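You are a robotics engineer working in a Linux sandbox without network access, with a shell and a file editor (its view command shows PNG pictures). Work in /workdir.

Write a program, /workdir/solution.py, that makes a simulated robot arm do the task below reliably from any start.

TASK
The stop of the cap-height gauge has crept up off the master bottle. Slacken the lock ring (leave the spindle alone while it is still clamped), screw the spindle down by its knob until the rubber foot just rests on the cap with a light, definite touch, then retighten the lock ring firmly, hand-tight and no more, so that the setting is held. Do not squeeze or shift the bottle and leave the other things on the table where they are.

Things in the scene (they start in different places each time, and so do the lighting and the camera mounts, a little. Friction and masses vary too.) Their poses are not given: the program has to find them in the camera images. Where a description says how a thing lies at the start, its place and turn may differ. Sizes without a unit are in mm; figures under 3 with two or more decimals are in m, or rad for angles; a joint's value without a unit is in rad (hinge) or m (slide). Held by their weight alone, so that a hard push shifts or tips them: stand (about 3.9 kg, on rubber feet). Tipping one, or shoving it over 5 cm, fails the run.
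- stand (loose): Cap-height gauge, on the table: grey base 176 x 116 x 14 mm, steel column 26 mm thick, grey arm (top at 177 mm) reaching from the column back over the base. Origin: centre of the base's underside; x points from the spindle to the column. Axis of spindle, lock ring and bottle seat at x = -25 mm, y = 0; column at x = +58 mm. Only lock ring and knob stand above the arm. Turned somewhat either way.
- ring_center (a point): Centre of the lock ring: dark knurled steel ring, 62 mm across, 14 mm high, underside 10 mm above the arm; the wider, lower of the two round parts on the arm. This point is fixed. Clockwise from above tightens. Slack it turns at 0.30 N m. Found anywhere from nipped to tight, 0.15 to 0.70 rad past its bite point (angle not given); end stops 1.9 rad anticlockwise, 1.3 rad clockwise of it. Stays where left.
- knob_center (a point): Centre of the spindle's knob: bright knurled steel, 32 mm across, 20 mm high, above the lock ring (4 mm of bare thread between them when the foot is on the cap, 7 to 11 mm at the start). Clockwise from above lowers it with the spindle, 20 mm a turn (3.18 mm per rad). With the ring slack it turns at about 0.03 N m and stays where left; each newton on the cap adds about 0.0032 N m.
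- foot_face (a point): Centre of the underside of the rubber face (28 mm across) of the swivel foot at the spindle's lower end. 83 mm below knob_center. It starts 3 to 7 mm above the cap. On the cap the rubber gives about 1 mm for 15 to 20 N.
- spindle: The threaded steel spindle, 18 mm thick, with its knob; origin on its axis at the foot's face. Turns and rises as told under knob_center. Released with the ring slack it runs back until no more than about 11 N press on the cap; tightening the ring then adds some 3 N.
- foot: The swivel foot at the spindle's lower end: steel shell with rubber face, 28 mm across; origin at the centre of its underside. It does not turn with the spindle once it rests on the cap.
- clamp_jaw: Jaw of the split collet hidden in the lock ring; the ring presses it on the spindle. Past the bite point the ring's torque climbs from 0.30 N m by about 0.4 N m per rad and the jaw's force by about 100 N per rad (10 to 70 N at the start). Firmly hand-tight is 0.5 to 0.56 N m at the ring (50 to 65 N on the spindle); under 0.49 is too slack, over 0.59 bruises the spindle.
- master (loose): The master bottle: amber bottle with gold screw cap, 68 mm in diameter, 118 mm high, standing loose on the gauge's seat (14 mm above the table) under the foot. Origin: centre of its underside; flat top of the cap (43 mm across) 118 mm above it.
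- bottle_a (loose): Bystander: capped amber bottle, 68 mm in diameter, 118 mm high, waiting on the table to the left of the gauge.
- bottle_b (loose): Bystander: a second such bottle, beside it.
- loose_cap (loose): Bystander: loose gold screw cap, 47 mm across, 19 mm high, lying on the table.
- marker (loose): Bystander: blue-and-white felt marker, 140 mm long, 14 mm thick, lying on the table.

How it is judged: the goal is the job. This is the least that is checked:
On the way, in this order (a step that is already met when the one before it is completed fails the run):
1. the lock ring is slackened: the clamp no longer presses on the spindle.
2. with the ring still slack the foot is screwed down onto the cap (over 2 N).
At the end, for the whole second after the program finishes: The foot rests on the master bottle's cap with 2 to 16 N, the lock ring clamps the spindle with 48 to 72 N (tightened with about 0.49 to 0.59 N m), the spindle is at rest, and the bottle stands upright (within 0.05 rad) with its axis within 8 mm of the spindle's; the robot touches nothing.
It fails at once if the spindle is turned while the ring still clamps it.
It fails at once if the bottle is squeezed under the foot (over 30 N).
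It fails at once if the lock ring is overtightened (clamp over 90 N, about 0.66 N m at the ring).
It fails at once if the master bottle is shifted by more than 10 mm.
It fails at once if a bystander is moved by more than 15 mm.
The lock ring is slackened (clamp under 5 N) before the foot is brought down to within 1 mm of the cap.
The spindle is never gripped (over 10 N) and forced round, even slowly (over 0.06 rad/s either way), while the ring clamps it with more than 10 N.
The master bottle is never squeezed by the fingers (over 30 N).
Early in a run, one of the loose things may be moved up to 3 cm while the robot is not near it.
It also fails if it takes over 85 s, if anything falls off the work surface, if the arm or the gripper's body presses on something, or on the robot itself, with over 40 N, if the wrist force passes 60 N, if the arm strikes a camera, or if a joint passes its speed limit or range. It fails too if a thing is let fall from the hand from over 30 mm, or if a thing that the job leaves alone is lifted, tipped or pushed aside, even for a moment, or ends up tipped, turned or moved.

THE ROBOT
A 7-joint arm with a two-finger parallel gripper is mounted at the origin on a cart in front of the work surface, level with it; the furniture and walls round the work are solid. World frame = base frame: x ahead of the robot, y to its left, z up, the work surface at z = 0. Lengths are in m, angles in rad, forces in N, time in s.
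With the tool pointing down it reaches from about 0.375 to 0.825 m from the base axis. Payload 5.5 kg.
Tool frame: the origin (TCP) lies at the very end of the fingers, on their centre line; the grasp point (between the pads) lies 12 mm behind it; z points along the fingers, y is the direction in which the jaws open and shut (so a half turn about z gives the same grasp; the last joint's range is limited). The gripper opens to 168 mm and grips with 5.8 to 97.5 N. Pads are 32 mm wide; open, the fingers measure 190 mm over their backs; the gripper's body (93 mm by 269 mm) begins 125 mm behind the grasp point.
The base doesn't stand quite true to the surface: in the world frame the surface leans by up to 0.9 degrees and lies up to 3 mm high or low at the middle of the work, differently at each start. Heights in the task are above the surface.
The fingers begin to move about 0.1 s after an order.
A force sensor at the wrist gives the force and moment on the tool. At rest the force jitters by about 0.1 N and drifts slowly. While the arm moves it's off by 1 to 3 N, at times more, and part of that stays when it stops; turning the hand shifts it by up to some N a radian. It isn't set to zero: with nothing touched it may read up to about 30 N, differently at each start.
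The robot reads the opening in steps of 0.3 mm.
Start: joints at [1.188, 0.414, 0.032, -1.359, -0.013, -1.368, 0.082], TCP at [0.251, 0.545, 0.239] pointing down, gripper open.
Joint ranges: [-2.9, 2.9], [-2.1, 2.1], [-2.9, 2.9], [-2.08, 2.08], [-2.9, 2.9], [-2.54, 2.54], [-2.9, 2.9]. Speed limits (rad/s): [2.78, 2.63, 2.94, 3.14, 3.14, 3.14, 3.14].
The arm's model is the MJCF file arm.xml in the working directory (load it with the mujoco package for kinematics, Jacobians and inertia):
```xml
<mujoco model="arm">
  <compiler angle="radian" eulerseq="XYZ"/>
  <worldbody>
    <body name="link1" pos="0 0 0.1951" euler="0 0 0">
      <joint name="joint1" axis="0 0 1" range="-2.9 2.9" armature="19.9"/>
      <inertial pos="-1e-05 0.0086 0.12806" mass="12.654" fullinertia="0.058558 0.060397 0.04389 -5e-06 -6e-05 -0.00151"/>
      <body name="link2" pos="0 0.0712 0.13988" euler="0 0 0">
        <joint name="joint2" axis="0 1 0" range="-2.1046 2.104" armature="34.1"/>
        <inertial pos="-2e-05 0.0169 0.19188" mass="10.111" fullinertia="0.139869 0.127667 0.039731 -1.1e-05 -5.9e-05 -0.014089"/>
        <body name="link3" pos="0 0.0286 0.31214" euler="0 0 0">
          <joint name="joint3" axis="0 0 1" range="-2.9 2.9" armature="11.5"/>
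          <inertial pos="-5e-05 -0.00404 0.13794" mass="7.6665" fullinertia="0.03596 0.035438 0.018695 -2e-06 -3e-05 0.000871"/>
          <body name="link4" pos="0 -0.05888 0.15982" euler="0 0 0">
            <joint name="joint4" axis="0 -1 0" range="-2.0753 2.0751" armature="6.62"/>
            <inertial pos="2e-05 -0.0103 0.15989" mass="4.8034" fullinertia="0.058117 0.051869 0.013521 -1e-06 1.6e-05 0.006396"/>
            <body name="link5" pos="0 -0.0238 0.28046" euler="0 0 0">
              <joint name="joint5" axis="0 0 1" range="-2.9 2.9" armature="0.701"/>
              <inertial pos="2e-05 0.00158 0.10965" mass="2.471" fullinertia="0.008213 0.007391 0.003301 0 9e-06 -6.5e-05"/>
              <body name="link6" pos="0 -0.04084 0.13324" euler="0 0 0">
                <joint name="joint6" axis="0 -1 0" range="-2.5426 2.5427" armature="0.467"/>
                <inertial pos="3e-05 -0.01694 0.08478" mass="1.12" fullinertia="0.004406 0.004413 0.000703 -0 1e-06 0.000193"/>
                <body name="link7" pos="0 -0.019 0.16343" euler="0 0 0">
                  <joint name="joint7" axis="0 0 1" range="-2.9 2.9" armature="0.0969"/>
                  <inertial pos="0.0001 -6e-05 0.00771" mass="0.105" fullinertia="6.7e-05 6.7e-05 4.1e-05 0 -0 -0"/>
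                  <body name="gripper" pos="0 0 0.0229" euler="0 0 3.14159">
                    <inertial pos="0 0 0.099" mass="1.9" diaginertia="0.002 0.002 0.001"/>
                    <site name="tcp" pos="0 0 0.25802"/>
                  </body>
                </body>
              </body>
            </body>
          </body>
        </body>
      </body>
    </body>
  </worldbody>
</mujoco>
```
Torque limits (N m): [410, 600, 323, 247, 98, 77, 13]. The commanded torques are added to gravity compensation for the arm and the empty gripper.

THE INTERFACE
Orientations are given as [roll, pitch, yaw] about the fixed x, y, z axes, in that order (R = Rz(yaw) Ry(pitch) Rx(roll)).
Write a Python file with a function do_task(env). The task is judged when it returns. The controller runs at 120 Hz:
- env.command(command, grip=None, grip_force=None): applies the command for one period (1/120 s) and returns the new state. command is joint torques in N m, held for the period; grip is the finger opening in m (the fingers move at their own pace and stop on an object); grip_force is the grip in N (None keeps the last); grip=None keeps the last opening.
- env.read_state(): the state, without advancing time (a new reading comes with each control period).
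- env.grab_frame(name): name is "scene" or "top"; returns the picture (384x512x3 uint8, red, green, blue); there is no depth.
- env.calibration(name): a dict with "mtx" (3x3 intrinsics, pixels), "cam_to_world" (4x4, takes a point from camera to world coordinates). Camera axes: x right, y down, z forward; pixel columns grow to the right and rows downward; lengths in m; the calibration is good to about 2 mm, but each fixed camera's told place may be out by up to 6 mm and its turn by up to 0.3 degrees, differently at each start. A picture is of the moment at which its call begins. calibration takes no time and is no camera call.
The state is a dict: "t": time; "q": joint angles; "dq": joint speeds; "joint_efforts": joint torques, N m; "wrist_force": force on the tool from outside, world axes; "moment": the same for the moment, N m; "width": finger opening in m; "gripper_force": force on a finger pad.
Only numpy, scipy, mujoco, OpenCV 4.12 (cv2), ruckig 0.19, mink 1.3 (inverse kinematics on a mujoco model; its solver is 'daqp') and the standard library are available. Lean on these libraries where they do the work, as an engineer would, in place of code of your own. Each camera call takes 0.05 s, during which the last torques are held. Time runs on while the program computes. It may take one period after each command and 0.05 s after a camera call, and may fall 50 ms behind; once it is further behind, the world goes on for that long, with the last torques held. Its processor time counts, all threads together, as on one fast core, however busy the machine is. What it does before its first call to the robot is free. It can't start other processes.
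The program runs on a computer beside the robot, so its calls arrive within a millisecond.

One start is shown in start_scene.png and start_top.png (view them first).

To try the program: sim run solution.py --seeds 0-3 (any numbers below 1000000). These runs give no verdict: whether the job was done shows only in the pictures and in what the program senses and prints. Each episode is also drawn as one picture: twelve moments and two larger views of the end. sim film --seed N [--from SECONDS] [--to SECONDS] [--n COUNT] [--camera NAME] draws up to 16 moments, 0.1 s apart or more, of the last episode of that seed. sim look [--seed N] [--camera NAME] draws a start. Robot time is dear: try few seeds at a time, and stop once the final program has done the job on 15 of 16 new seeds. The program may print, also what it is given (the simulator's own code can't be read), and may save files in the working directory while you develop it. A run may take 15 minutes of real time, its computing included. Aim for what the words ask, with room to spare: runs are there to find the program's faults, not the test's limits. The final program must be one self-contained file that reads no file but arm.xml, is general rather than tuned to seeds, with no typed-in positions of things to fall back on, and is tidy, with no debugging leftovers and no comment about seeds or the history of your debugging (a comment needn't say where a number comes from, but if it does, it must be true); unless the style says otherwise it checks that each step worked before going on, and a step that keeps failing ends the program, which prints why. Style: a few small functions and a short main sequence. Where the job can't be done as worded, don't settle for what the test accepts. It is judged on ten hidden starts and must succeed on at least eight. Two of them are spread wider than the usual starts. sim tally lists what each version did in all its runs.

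View /workdir/start_scene.png

View /workdir/start_top.png

```bash
cd /workdir; ls -la; sim --help; sim run --help; sim look --help; sim film --help; nproc
```

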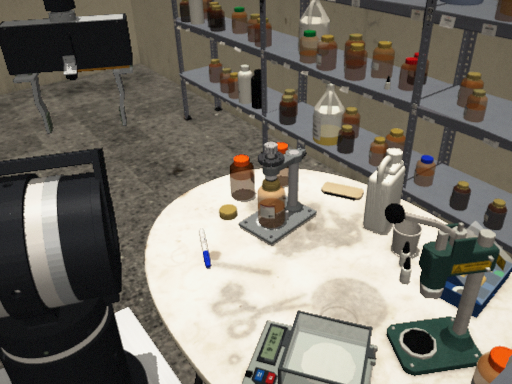

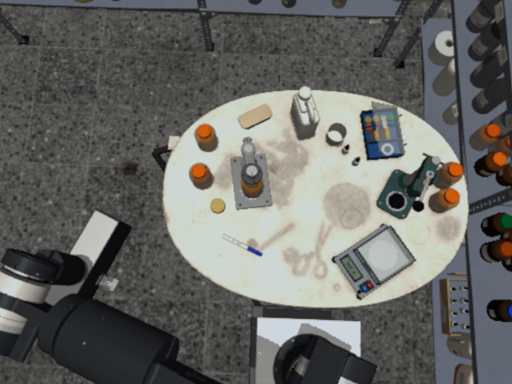

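```text
total 620
drwxr-xr-x  3 agent agent   4096 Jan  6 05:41 .
drwxr-xr-x 23 root  root    4096 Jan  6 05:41 ..
-rw-r--r--  1 agent agent   2422 Jan  1  1970 arm.xml
drwxr-xr-x  2 agent agent   4096 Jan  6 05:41 pics
-rw-r--r--  1 agent agent 323835 Jan  1  1970 start_scene.png
-rw-r--r--  1 agent agent 289261 Jan  1  1970 start_top.png
usage: sim [-h] {run,look,film,tally} ...

positional arguments:
  {run,look,film,tally}

options:
  -h, --help            show this help message and exit
usage: sim run [-h] [--seeds SEEDS] [--film] program

positional arguments:
  program

options:
  -h, --help     show this help message and exit
  --seeds SEEDS
  --film
usage: sim look [-h] [--seed SEED] [--camera CAMERA]

options:
  -h, --help       show this help message and exit
  --seed SEED
  --camera CAMERA
usage: sim film [-h] [--seed SEED] [--from START] [--to STOP] [--n N]
                [--camera CAMERA]

options:
  -h, --help       show this help message and exit
  --seed SEED
  --from START
  --to STOP
  --n N
  --camera CAMERA
4
```

```bash
cd /workdir; mkdir -p dev; cat > dev/grab.py <<'E'
import numpy as np, cv2, pickle, time, os
def do_task(env):
    d={}
    for n in ("scene","top"):
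        d[n]=[env.grab_frame(n) for _ in range(2)]; d[n+"_c"]=env.calibration(n)
    d["s"]=env.read_state()
    k=int(abs(d["top_c"]["cam_to_world"][0][3])*1e7)%100000
    pickle.dump(d,open(f"/workdir/dev/d_{k}.pkl","wb"))
    print(k,d["scene_c"],d["top_c"],d["s"])
E
time sim run dev/grab.py --seeds 0-1; ls dev pics; cat arm.xml | head -5
```

```text
seed 0: ran (1.5 s)
  peaks (forces smoothed over 0.04 s; joint_speed as a share of its limit): {'wrist_N': 0.05, 'joint_speed': 0.0}
  printed:
    47874 {'mtx': array([[469.81211815,   0.        , 256.22646296],
           [  0.        , 469.81211815, 183.81745932],
           [  0.        ,   0.        ,   1.        ]]), 'cam_to_world': array([[ 0.79822721, -0.33663721,  0.49950848, -0.04334198],
           [-0.60141967, -0.39917813,  0.692063  , -0.5812285 ],
           [-0.0335813 , -0.85283774, -0.52109509,  0.70119885],
           [ 0.        ,  0.        ,  0.        ,  1.        ]])} {'mtx': array([[451.85601417,   0.        , 253.94300359],
           [  0.        , 451.85601417, 197.8712309 ],
           [  0.        ,   0.        ,   1.        ]]), 'cam_to_world': array([[-0.00456197, -0.97929206,  0.2024012 ,  0.24478748],
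           [-0.99996294,  0.00594515,  0.0062264 ,  0.17189971],
           [-0.00730077, -0.20236529, -0.97928289,  1.43787795],
           [ 0.        ,  0.        ,  0.        ,  1.        ]])} {'t': 0.2, 'q': array([ 1.18849085,  0.41457644,  0.03213856, -1.3597431 , -0.0131261 ,
           -1.36839393,  0.08149969]), 'dq': array([ 4.56353881e-04,  9.28748310e-04, -1.13529756e-03,  2.93338877e-04,
            1.05595258e-03, -7.15893471e-04,  9.20219679e-06]), 'joint_efforts': array([-1.13635204e-01, -7.06456667e+01, -3.79666545e+00,  2.89760983e+01,
           -1.74924268e+00, -6.48702793e-02, -7.47261445e-03]), 'wrist_force': array([  8.17721955,  16.19860354, -27.34086793]), 'moment': array([ 0.38885558, -0.47774439, -0.16611228]), 'gripper_force': 0.0, 'width': 0.16775099999999998}
seed 1: ran (1.5 s)
  peaks (forces smoothed over 0.04 s; joint_speed as a share of its limit): {'wrist_N': 0.04, 'joint_speed': 0.0}
  printed:
    19763 {'mtx': array([[469.81211815,   0.        , 256.22646296],
           [  0.        , 469.81211815, 183.81745932],
           [  0.        ,   0.        ,   1.        ]]), 'cam_to_world': array([[ 0.79992827, -0.32744996,  0.50288297, -0.0185247 ],
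           [-0.59996684, -0.4190373 ,  0.68150387, -0.5563806 ],
           [-0.01243169, -0.84686732, -0.5316589 ,  0.71421959],
           [ 0.        ,  0.        ,  0.        ,  1.        ]])} {'mtx': array([[451.85601417,   0.        , 253.94300359],
           [  0.        , 451.85601417, 197.8712309 ],
           [  0.        ,   0.        ,   1.        ]]), 'cam_to_world': array([[-0.01896518, -0.98588018,  0.16637484,  0.26197633],
           [-0.99981036,  0.0179642 , -0.00751934,  0.17438946],
           [ 0.00442438, -0.16648589, -0.98603391,  1.43348439],
           [ 0.        ,  0.        ,  0.        ,  1.        ]])} {'t': 0.2, 'q': array([ 1.18847884,  0.41456483,  0.03215618, -1.35976646, -0.01311116,
           -1.36839984,  0.08151308]), 'dq': array([-0.00177117, -0.00047754, -0.00037075, -0.00014692, -0.00022382,
            0.00038439, -0.00094567]), 'joint_efforts': array([-9.11221591e-01, -6.95982389e+01, -3.92434629e+00,  2.91431476e+01,
           -1.81542264e+00,  3.55722378e-02, -1.23082159e-02]), 'wrist_force': array([  2.49264948, -15.26566384,  -7.0389568 ]), 'moment': array([-0.1637906 ,  0.06291764, -0.20483146]), 'gripper_force': 0.0, 'width': 0.16775099999999998}
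2 run
dev:
d_19763.pkl
d_47874.pkl
grab.py

pics:
<mujoco model="arm">
  <compiler angle="radian" eulerseq="XYZ"/>
  <worldbody>
    <body name="link1" pos="0 0 0.1951" euler="0 0 0">
      <joint name="joint1" axis="0 0 1" range="-2.9 2.9" armature="19.9"/>

real	0m6.629s
user	0m0.026s
sys	0m0.004s
```

```bash
cd /workdir; sim run dev/grab.py --seeds 2-11 | grep -oE "^seed [0-9]+|^    [0-9]+ " | paste - - ; ls pics; cat > dev/crop.py <<'E'
import numpy as np, cv2, pickle, glob, os
fs=sorted(glob.glob('dev/d_*.pkl'),key=os.path.getmtime)
for n,h in(("scene",70),("top",60)):
    T=[]
    for f in fs:
        d=pickle.load(open(f,'rb'));c=d[n+"_c"]
        p=c['mtx']@(np.linalg.inv(c['cam_to_world'])@[.57,.17,.1,1])[:3];u,v=(p[:2]/p[2]).astype(int)
        im=cv2.resize(d[n][0][v-h:v+h,u-h:u+h,::-1],(420,420),interpolation=cv2.INTER_CUBIC)
        cv2.putText(im,f[6:-4],(5,15),0,.5,(0,0,255));T.append(im)
    cv2.imwrite(f'dev/{n}.png',np.vstack([np.hstack(T[i:i+4]) for i in range(0,12,4)]))
E
python3 dev/crop.py
```

View /workdir/dev/scene.png

View /workdir/dev/top.png

```text
seed 2	    66119 
seed 3	    41024 
seed 4	    89743 
seed 5	    12070 
seed 6	    41974 
seed 7	    54788 
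seed 8	    72383 
seed 9	    30781 
seed 10	    83304 
seed 11	    33931
```

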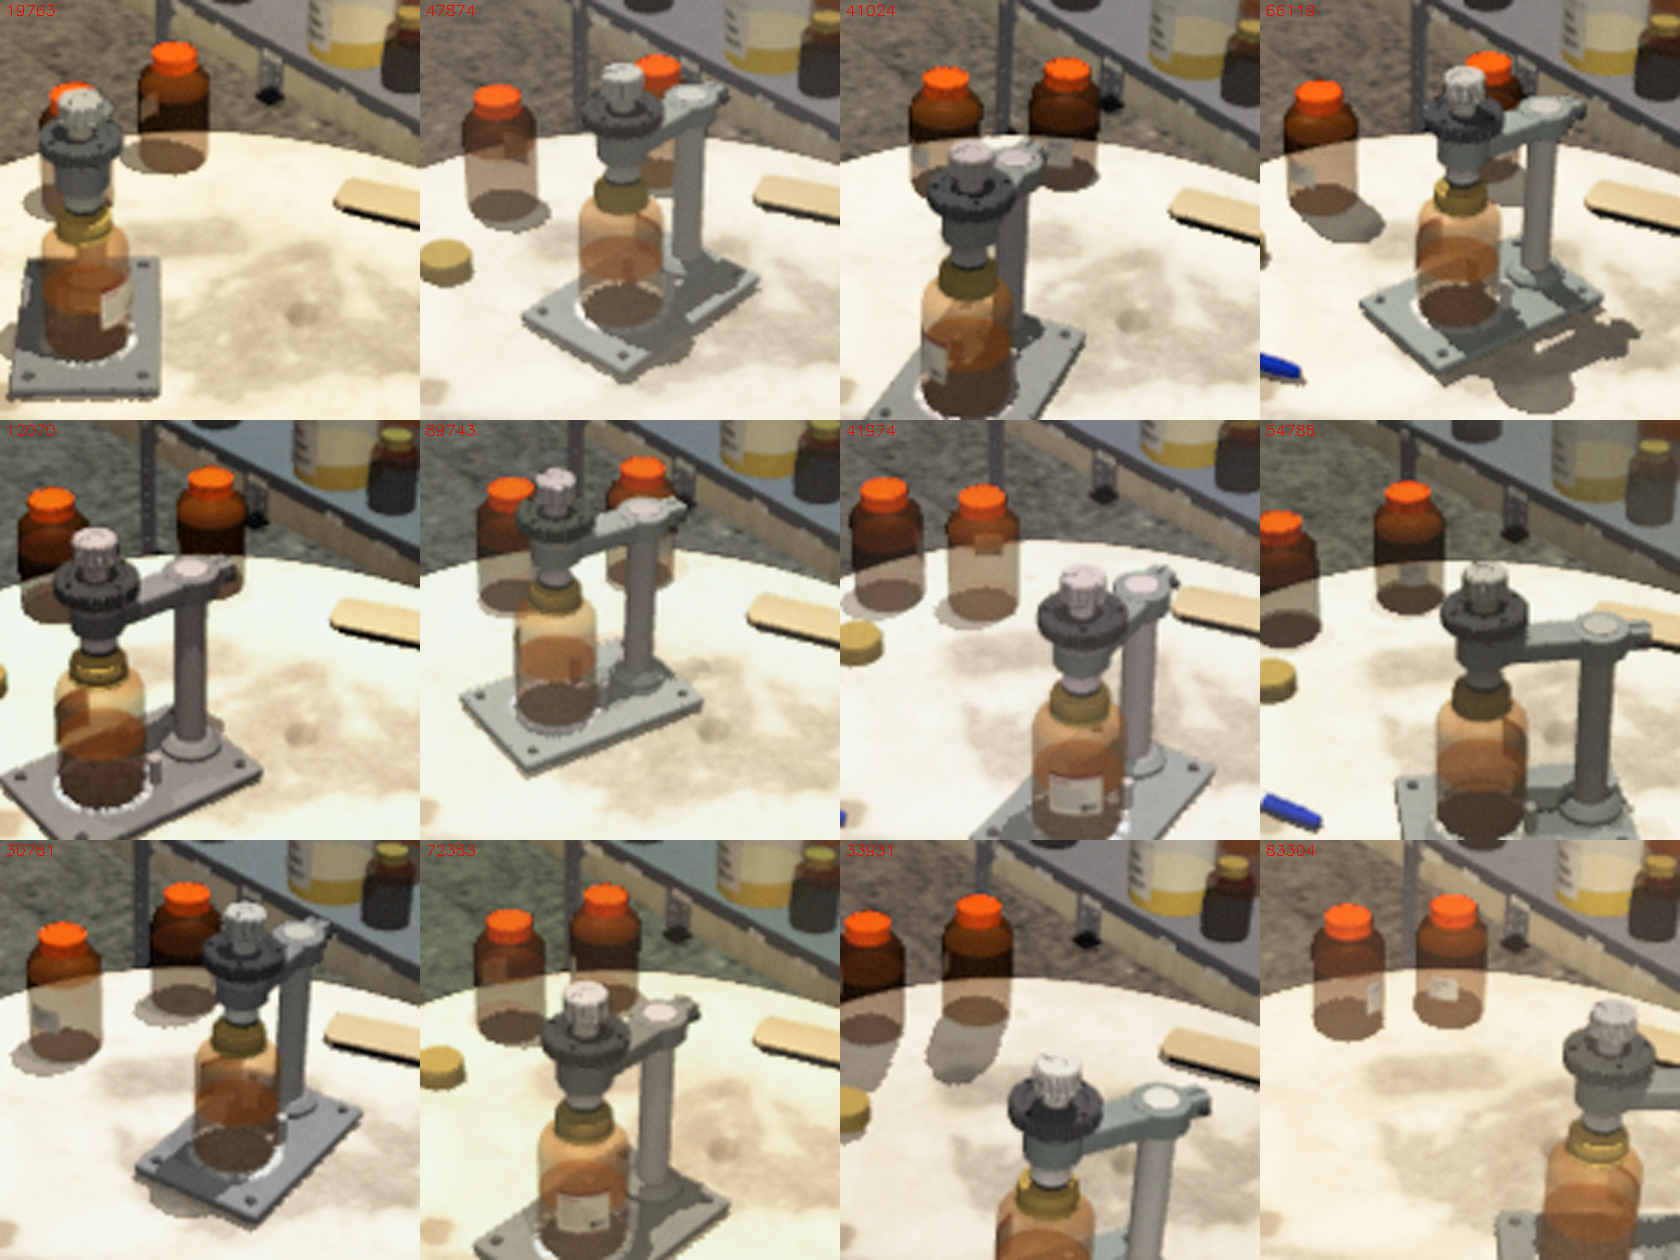

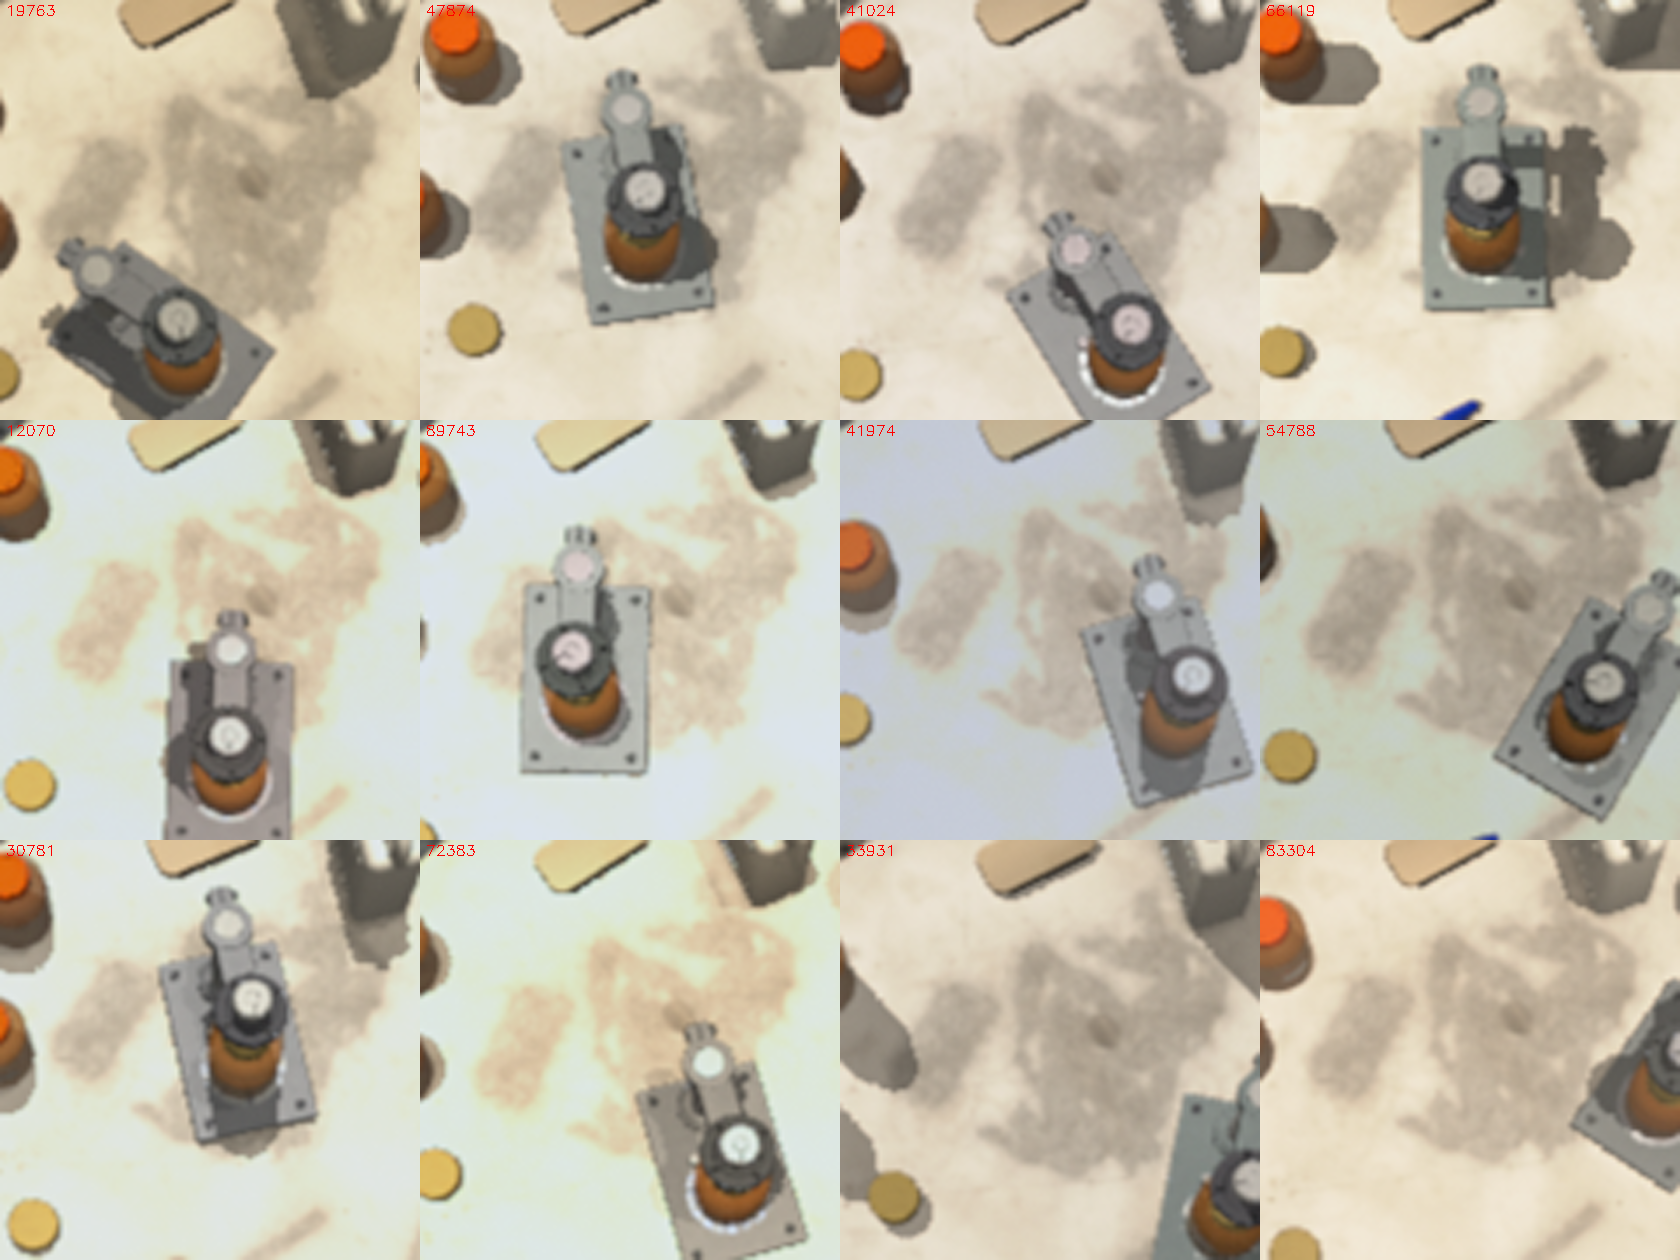

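```bash
cd /workdir; cat > dev/vis.py <<'E'
import numpy as np, cv2
RING_TOP, KNOB_TOP = 0.201, 0.230

def gauge_score(env, camera, corner, cells, step):
    """Rate each cell of a table grid for a bright knob in a dark ring over an amber bottle."""
    cal = env.calibration(camera)
    pose = np.asarray(cal["cam_to_world"])
    project = np.asarray(cal["mtx"]) @ np.linalg.inv(pose)[:3]
    red, green, blue = cv2.split(cv2.log(env.grab_frame(camera).astype(np.float32) + 20))
    east, north = pose[:2, 3] - corner - step * np.asarray(cells) / 2

    def arc(image, radius, z, spread, count):
        views = []
        for a in np.arctan2(north, east) + np.linspace(-spread, spread, count):
            x, y = corner + radius * np.array([np.cos(a), np.sin(a)])
            warp = project @ [[step, 0, x], [0, step, y], [0, 0, z], [0, 0, 1]]
            views.append(cv2.warpPerspective(image, warp, cells, flags=cv2.INTER_LINEAR | cv2.WARP_INVERSE_MAP))
        return np.array(views)

    knob = arc(np.minimum(red, blue), 0.011, KNOB_TOP, 2.75, 8)
    ring = arc(np.maximum(red, blue), 0.026, RING_TOP, 2.1, 11)
    amber = arc(red - blue, 0.033, 0.085, 0.9, 5).mean(0)
    contrast = knob.mean(0) - ring.mean(0) - 0.5 * (knob.std(0) + ring.std(0))
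    return contrast * np.clip(amber / 0.4, 0, 1)
E
cat > dev/tv.py <<'E'
import sys;sys.path.insert(0,'dev')
from vis import *
import pickle,glob,os,time
class E:
    def __init__(s,f): s.d=pickle.load(open(f,'rb'))
    def calibration(s,n): return s.d[n+'_c']
    def grab_frame(s,n): return s.d[n][0]
def pk(S,c,st):
    _,v,_,l=cv2.minMaxLoc(S);T=S.copy();cv2.circle(T,l,int(.03/st),-1,-1);return (c+st*np.array(l)),round(v,2),round(float(T.max()),2)
for f in sorted(glob.glob('dev/d_*.pkl'),key=os.path.getmtime):
    e=E(f);c=np.array([.3,-.5]);t=time.process_time()
    S=[gauge_score(e,n,c,(138,250),.004) for n in('top','scene')];t=time.process_time()-t
    a=pk(S[0]+S[1],c,.004);t2=time.process_time()
    L=[pk(gauge_score(e,n,a[0]-.06,(120,120),.001),a[0]-.06,.001) for n in('top','scene')]
    print(f[6:11],a,pk(S[0],c,.004)[1:],pk(S[1],c,.004)[1:],L[0],((L[1][0]-L[0][0])*1e3).round(),L[1][1:],round(t,3),round(time.process_time()-t2,3))
E
python3 dev/tv.py
python3 -c "
import mujoco,numpy as np
m=mujoco.MjModel.from_xml_path('arm.xml');d=mujoco.MjData(m);d.qpos[:]=[1.188, 0.414, 0.032, -1.359, -0.013, -1.368, 0.082];mujoco.mj_forward(m,d);print(d.site_xpos,d.site_xmat.reshape(3,3),mujoco.__version__);print(mujoco.mj_fullM.__doc__)"
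```

```text
19763 (array([ 0.752, -0.26 ]), 0.57, 0.46) (0.43, 0.26) (0.58, 0.5) (array([ 0.77 , -0.303]), 0.03, 0.03) [-18.  44.] (0.66, 0.27) 0.019 0.009
47874 (array([0.556, 0.16 ]), 1.01, 0.91) (0.6, 0.21) (1.08, 0.55) (array([0.555, 0.159]), 0.61, 0.01) [ 6. 11.] (0.54, 0.19) 0.015 0.007
41024 (array([0.444, 0.104]), 0.98, 0.42) (0.61, 0.3) (0.72, 0.5) (array([0.446, 0.108]), 0.64, 0.03) [  7. -10.] (0.75, 0.17) 0.014 0.006
66119 (array([0.556, 0.164]), 0.9, 0.28) (0.58, 0.24) (0.71, 0.43) (array([0.562, 0.162]), 0.61, 0.09) [-7.  1.] (0.68, 0.23) 0.012 0.005
12070 (array([0.452, 0.16 ]), 1.23, 0.36) (0.63, 0.25) (0.6, 0.49) (array([0.453, 0.159]), 0.65, 0.02) [-1.  1.] (0.64, 0.27) 0.012 0.006
89743 (array([0.528, 0.22 ]), 1.11, 0.55) (0.58, 0.19) (0.59, 0.55) (array([0.528, 0.218]), 0.61, 0.01) [4. 2.] (0.58, 0.05) 0.012 0.006
41974 (array([0.508, 0.056]), 1.0, 0.62) (0.51, 0.12) (0.66, 0.63) (array([0.507, 0.054]), 0.55, 0.02) [ 4. 10.] (0.68, 0.52) 0.012 0.006
54788 (array([0.492, 0.068]), 0.69, 0.47) (0.54, 0.24) (0.53, 0.48) (array([0.496, 0.067]), 0.56, 0.01) [-5. -5.] (0.53, 0.42) 0.012 0.006
30781 (array([0.584, 0.144]), 1.03, 0.65) (0.63, 0.21) (0.67, 0.66) (array([0.586, 0.142]), 0.66, 0.01) [-6.  9.] (0.69, 0.5) 0.012 0.006
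72383 (array([0.456, 0.096]), 1.13, 0.35) (0.65, 0.22) (0.63, 0.38) (array([0.455, 0.094]), 0.69, 0.11) [1. 9.] (0.62, 0.33) 0.013 0.006
33931 (array([0.436, 0.012]), 1.26, 0.53) (0.66, 0.21) (0.76, 0.62) (array([0.436, 0.016]), 0.7, 0.03) [-3. -7.] (0.78, 0.54) 0.012 0.006
83304 (array([ 0.54 , -0.004]), 0.71, 0.24) (0.44, 0.24) (0.37, 0.26) (array([ 0.539, -0.005]), 0.46, 0.01) [6. 3.] (0.4, 0.19) 0.012 0.006
[[0.25145915 0.54515503 0.23864679]] [[ 4.19493369e-01  9.07758388e-01  1.47322733e-04]
 [ 9.07758061e-01 -4.19493347e-01  7.96045341e-04]
 [ 7.84417742e-04 -2.00202343e-04 -9.99999672e-01]] 3.10.0
mj_fullM(m: mujoco._structs.MjModel, d: mujoco._structs.MjData, dst: typing.Annotated[numpy.typing.NDArray[numpy.float64], "[m, n]", "flags.writeable", "flags.c_contiguous"]) -> None

Convert sparse inertia matrix into full (i.e. dense) matrix.
```

```bash
cd /workdir; python3 - <<'E'
s=open('dev/vis.py').read()
i=s.index("    amber =")
s=s[:i]+'''    warmth = red - blue
    amber = np.minimum(arc(warmth, 0.033, 0.085, 0.9, 5).min(0), 0.25)
    contrast = knob.mean(0) - ring.mean(0) - knob.std(0) - ring.std(0)
    return np.maximum(contrast, 0) * np.clip(amber / 0.25, 0, 1)
'''
open('dev/vis.py','w').write(s)
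s=open('dev/tv.py').read().replace("S[0]+S[1]","np.sqrt(S[0]*cv2.dilate(S[1],np.ones((15,15))))")
open('dev/tv.py','w').write(s)
E
python3 dev/tv.py
```

```text
19763 (array([0.456, 0.2  ]), 0.41, 0.0) (0.37, 0.03) (0.46, 0.21) (array([0.457, 0.198]), 0.42, 0.0) [ 6. -8.] (0.45, 0.0) 0.078 0.018
47874 (array([0.556, 0.16 ]), 0.51, 0.02) (0.55, 0.14) (0.48, 0.15) (array([0.555, 0.159]), 0.57, 0.0) [ 6. 11.] (0.48, 0.11) 0.058 0.007
41024 (array([0.448, 0.108]), 0.56, 0.03) (0.57, 0.12) (0.55, 0.19) (array([0.446, 0.108]), 0.61, 0.0) [-8. -4.] (0.62, 0.01) 0.013 0.007
66119 (array([0.564, 0.16 ]), 0.52, 0.0) (0.48, 0.15) (0.56, 0.15) (array([0.562, 0.16 ]), 0.52, 0.01) [-8.  3.] (0.54, 0.09) 0.014 0.007
12070 (array([0.452, 0.16 ]), 0.55, 0.0) (0.57, 0.06) (0.53, 0.24) (array([0.453, 0.159]), 0.61, 0.0) [-1.  0.] (0.56, 0.06) 0.013 0.005
89743 (array([0.528, 0.216]), 0.5, 0.02) (0.46, 0.09) (0.53, 0.15) (array([0.529, 0.217]), 0.55, 0.0) [3. 3.] (0.53, 0.0) 0.012 0.005
41974 (array([0.504, 0.056]), 0.55, 0.03) (0.5, 0.11) (0.61, 0.13) (array([0.506, 0.056]), 0.53, 0.0) [5. 7.] (0.62, 0.16) 0.012 0.006
54788 (array([0.496, 0.068]), 0.48, 0.03) (0.47, 0.18) (0.49, 0.22) (array([0.496, 0.069]), 0.49, 0.0) [-5. -7.] (0.46, 0.2) 0.012 0.006
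30781 (array([0.588, 0.14 ]), 0.54, 0.0) (0.52, 0.17) (0.56, 0.2) (array([0.586, 0.142]), 0.62, 0.0) [-6.  9.] (0.6, 0.18) 0.011 0.005
72383 (array([0.456, 0.092]), 0.56, 0.07) (0.59, 0.13) (0.54, 0.2) (array([0.455, 0.094]), 0.63, 0.0) [7. 3.] (0.52, 0.2) 0.011 0.005
33931 (array([0.436, 0.016]), 0.59, 0.01) (0.56, 0.15) (0.64, 0.22) (array([0.436, 0.016]), 0.61, 0.0) [-3. -7.] (0.67, 0.05) 0.011 0.006
83304 (array([ 0.54 , -0.004]), 0.34, 0.0) (0.39, 0.04) (0.3, 0.19) (array([ 0.539, -0.006]), 0.42, 0.0) [6. 4.] (0.36, 0.04) 0.011 0.005
```

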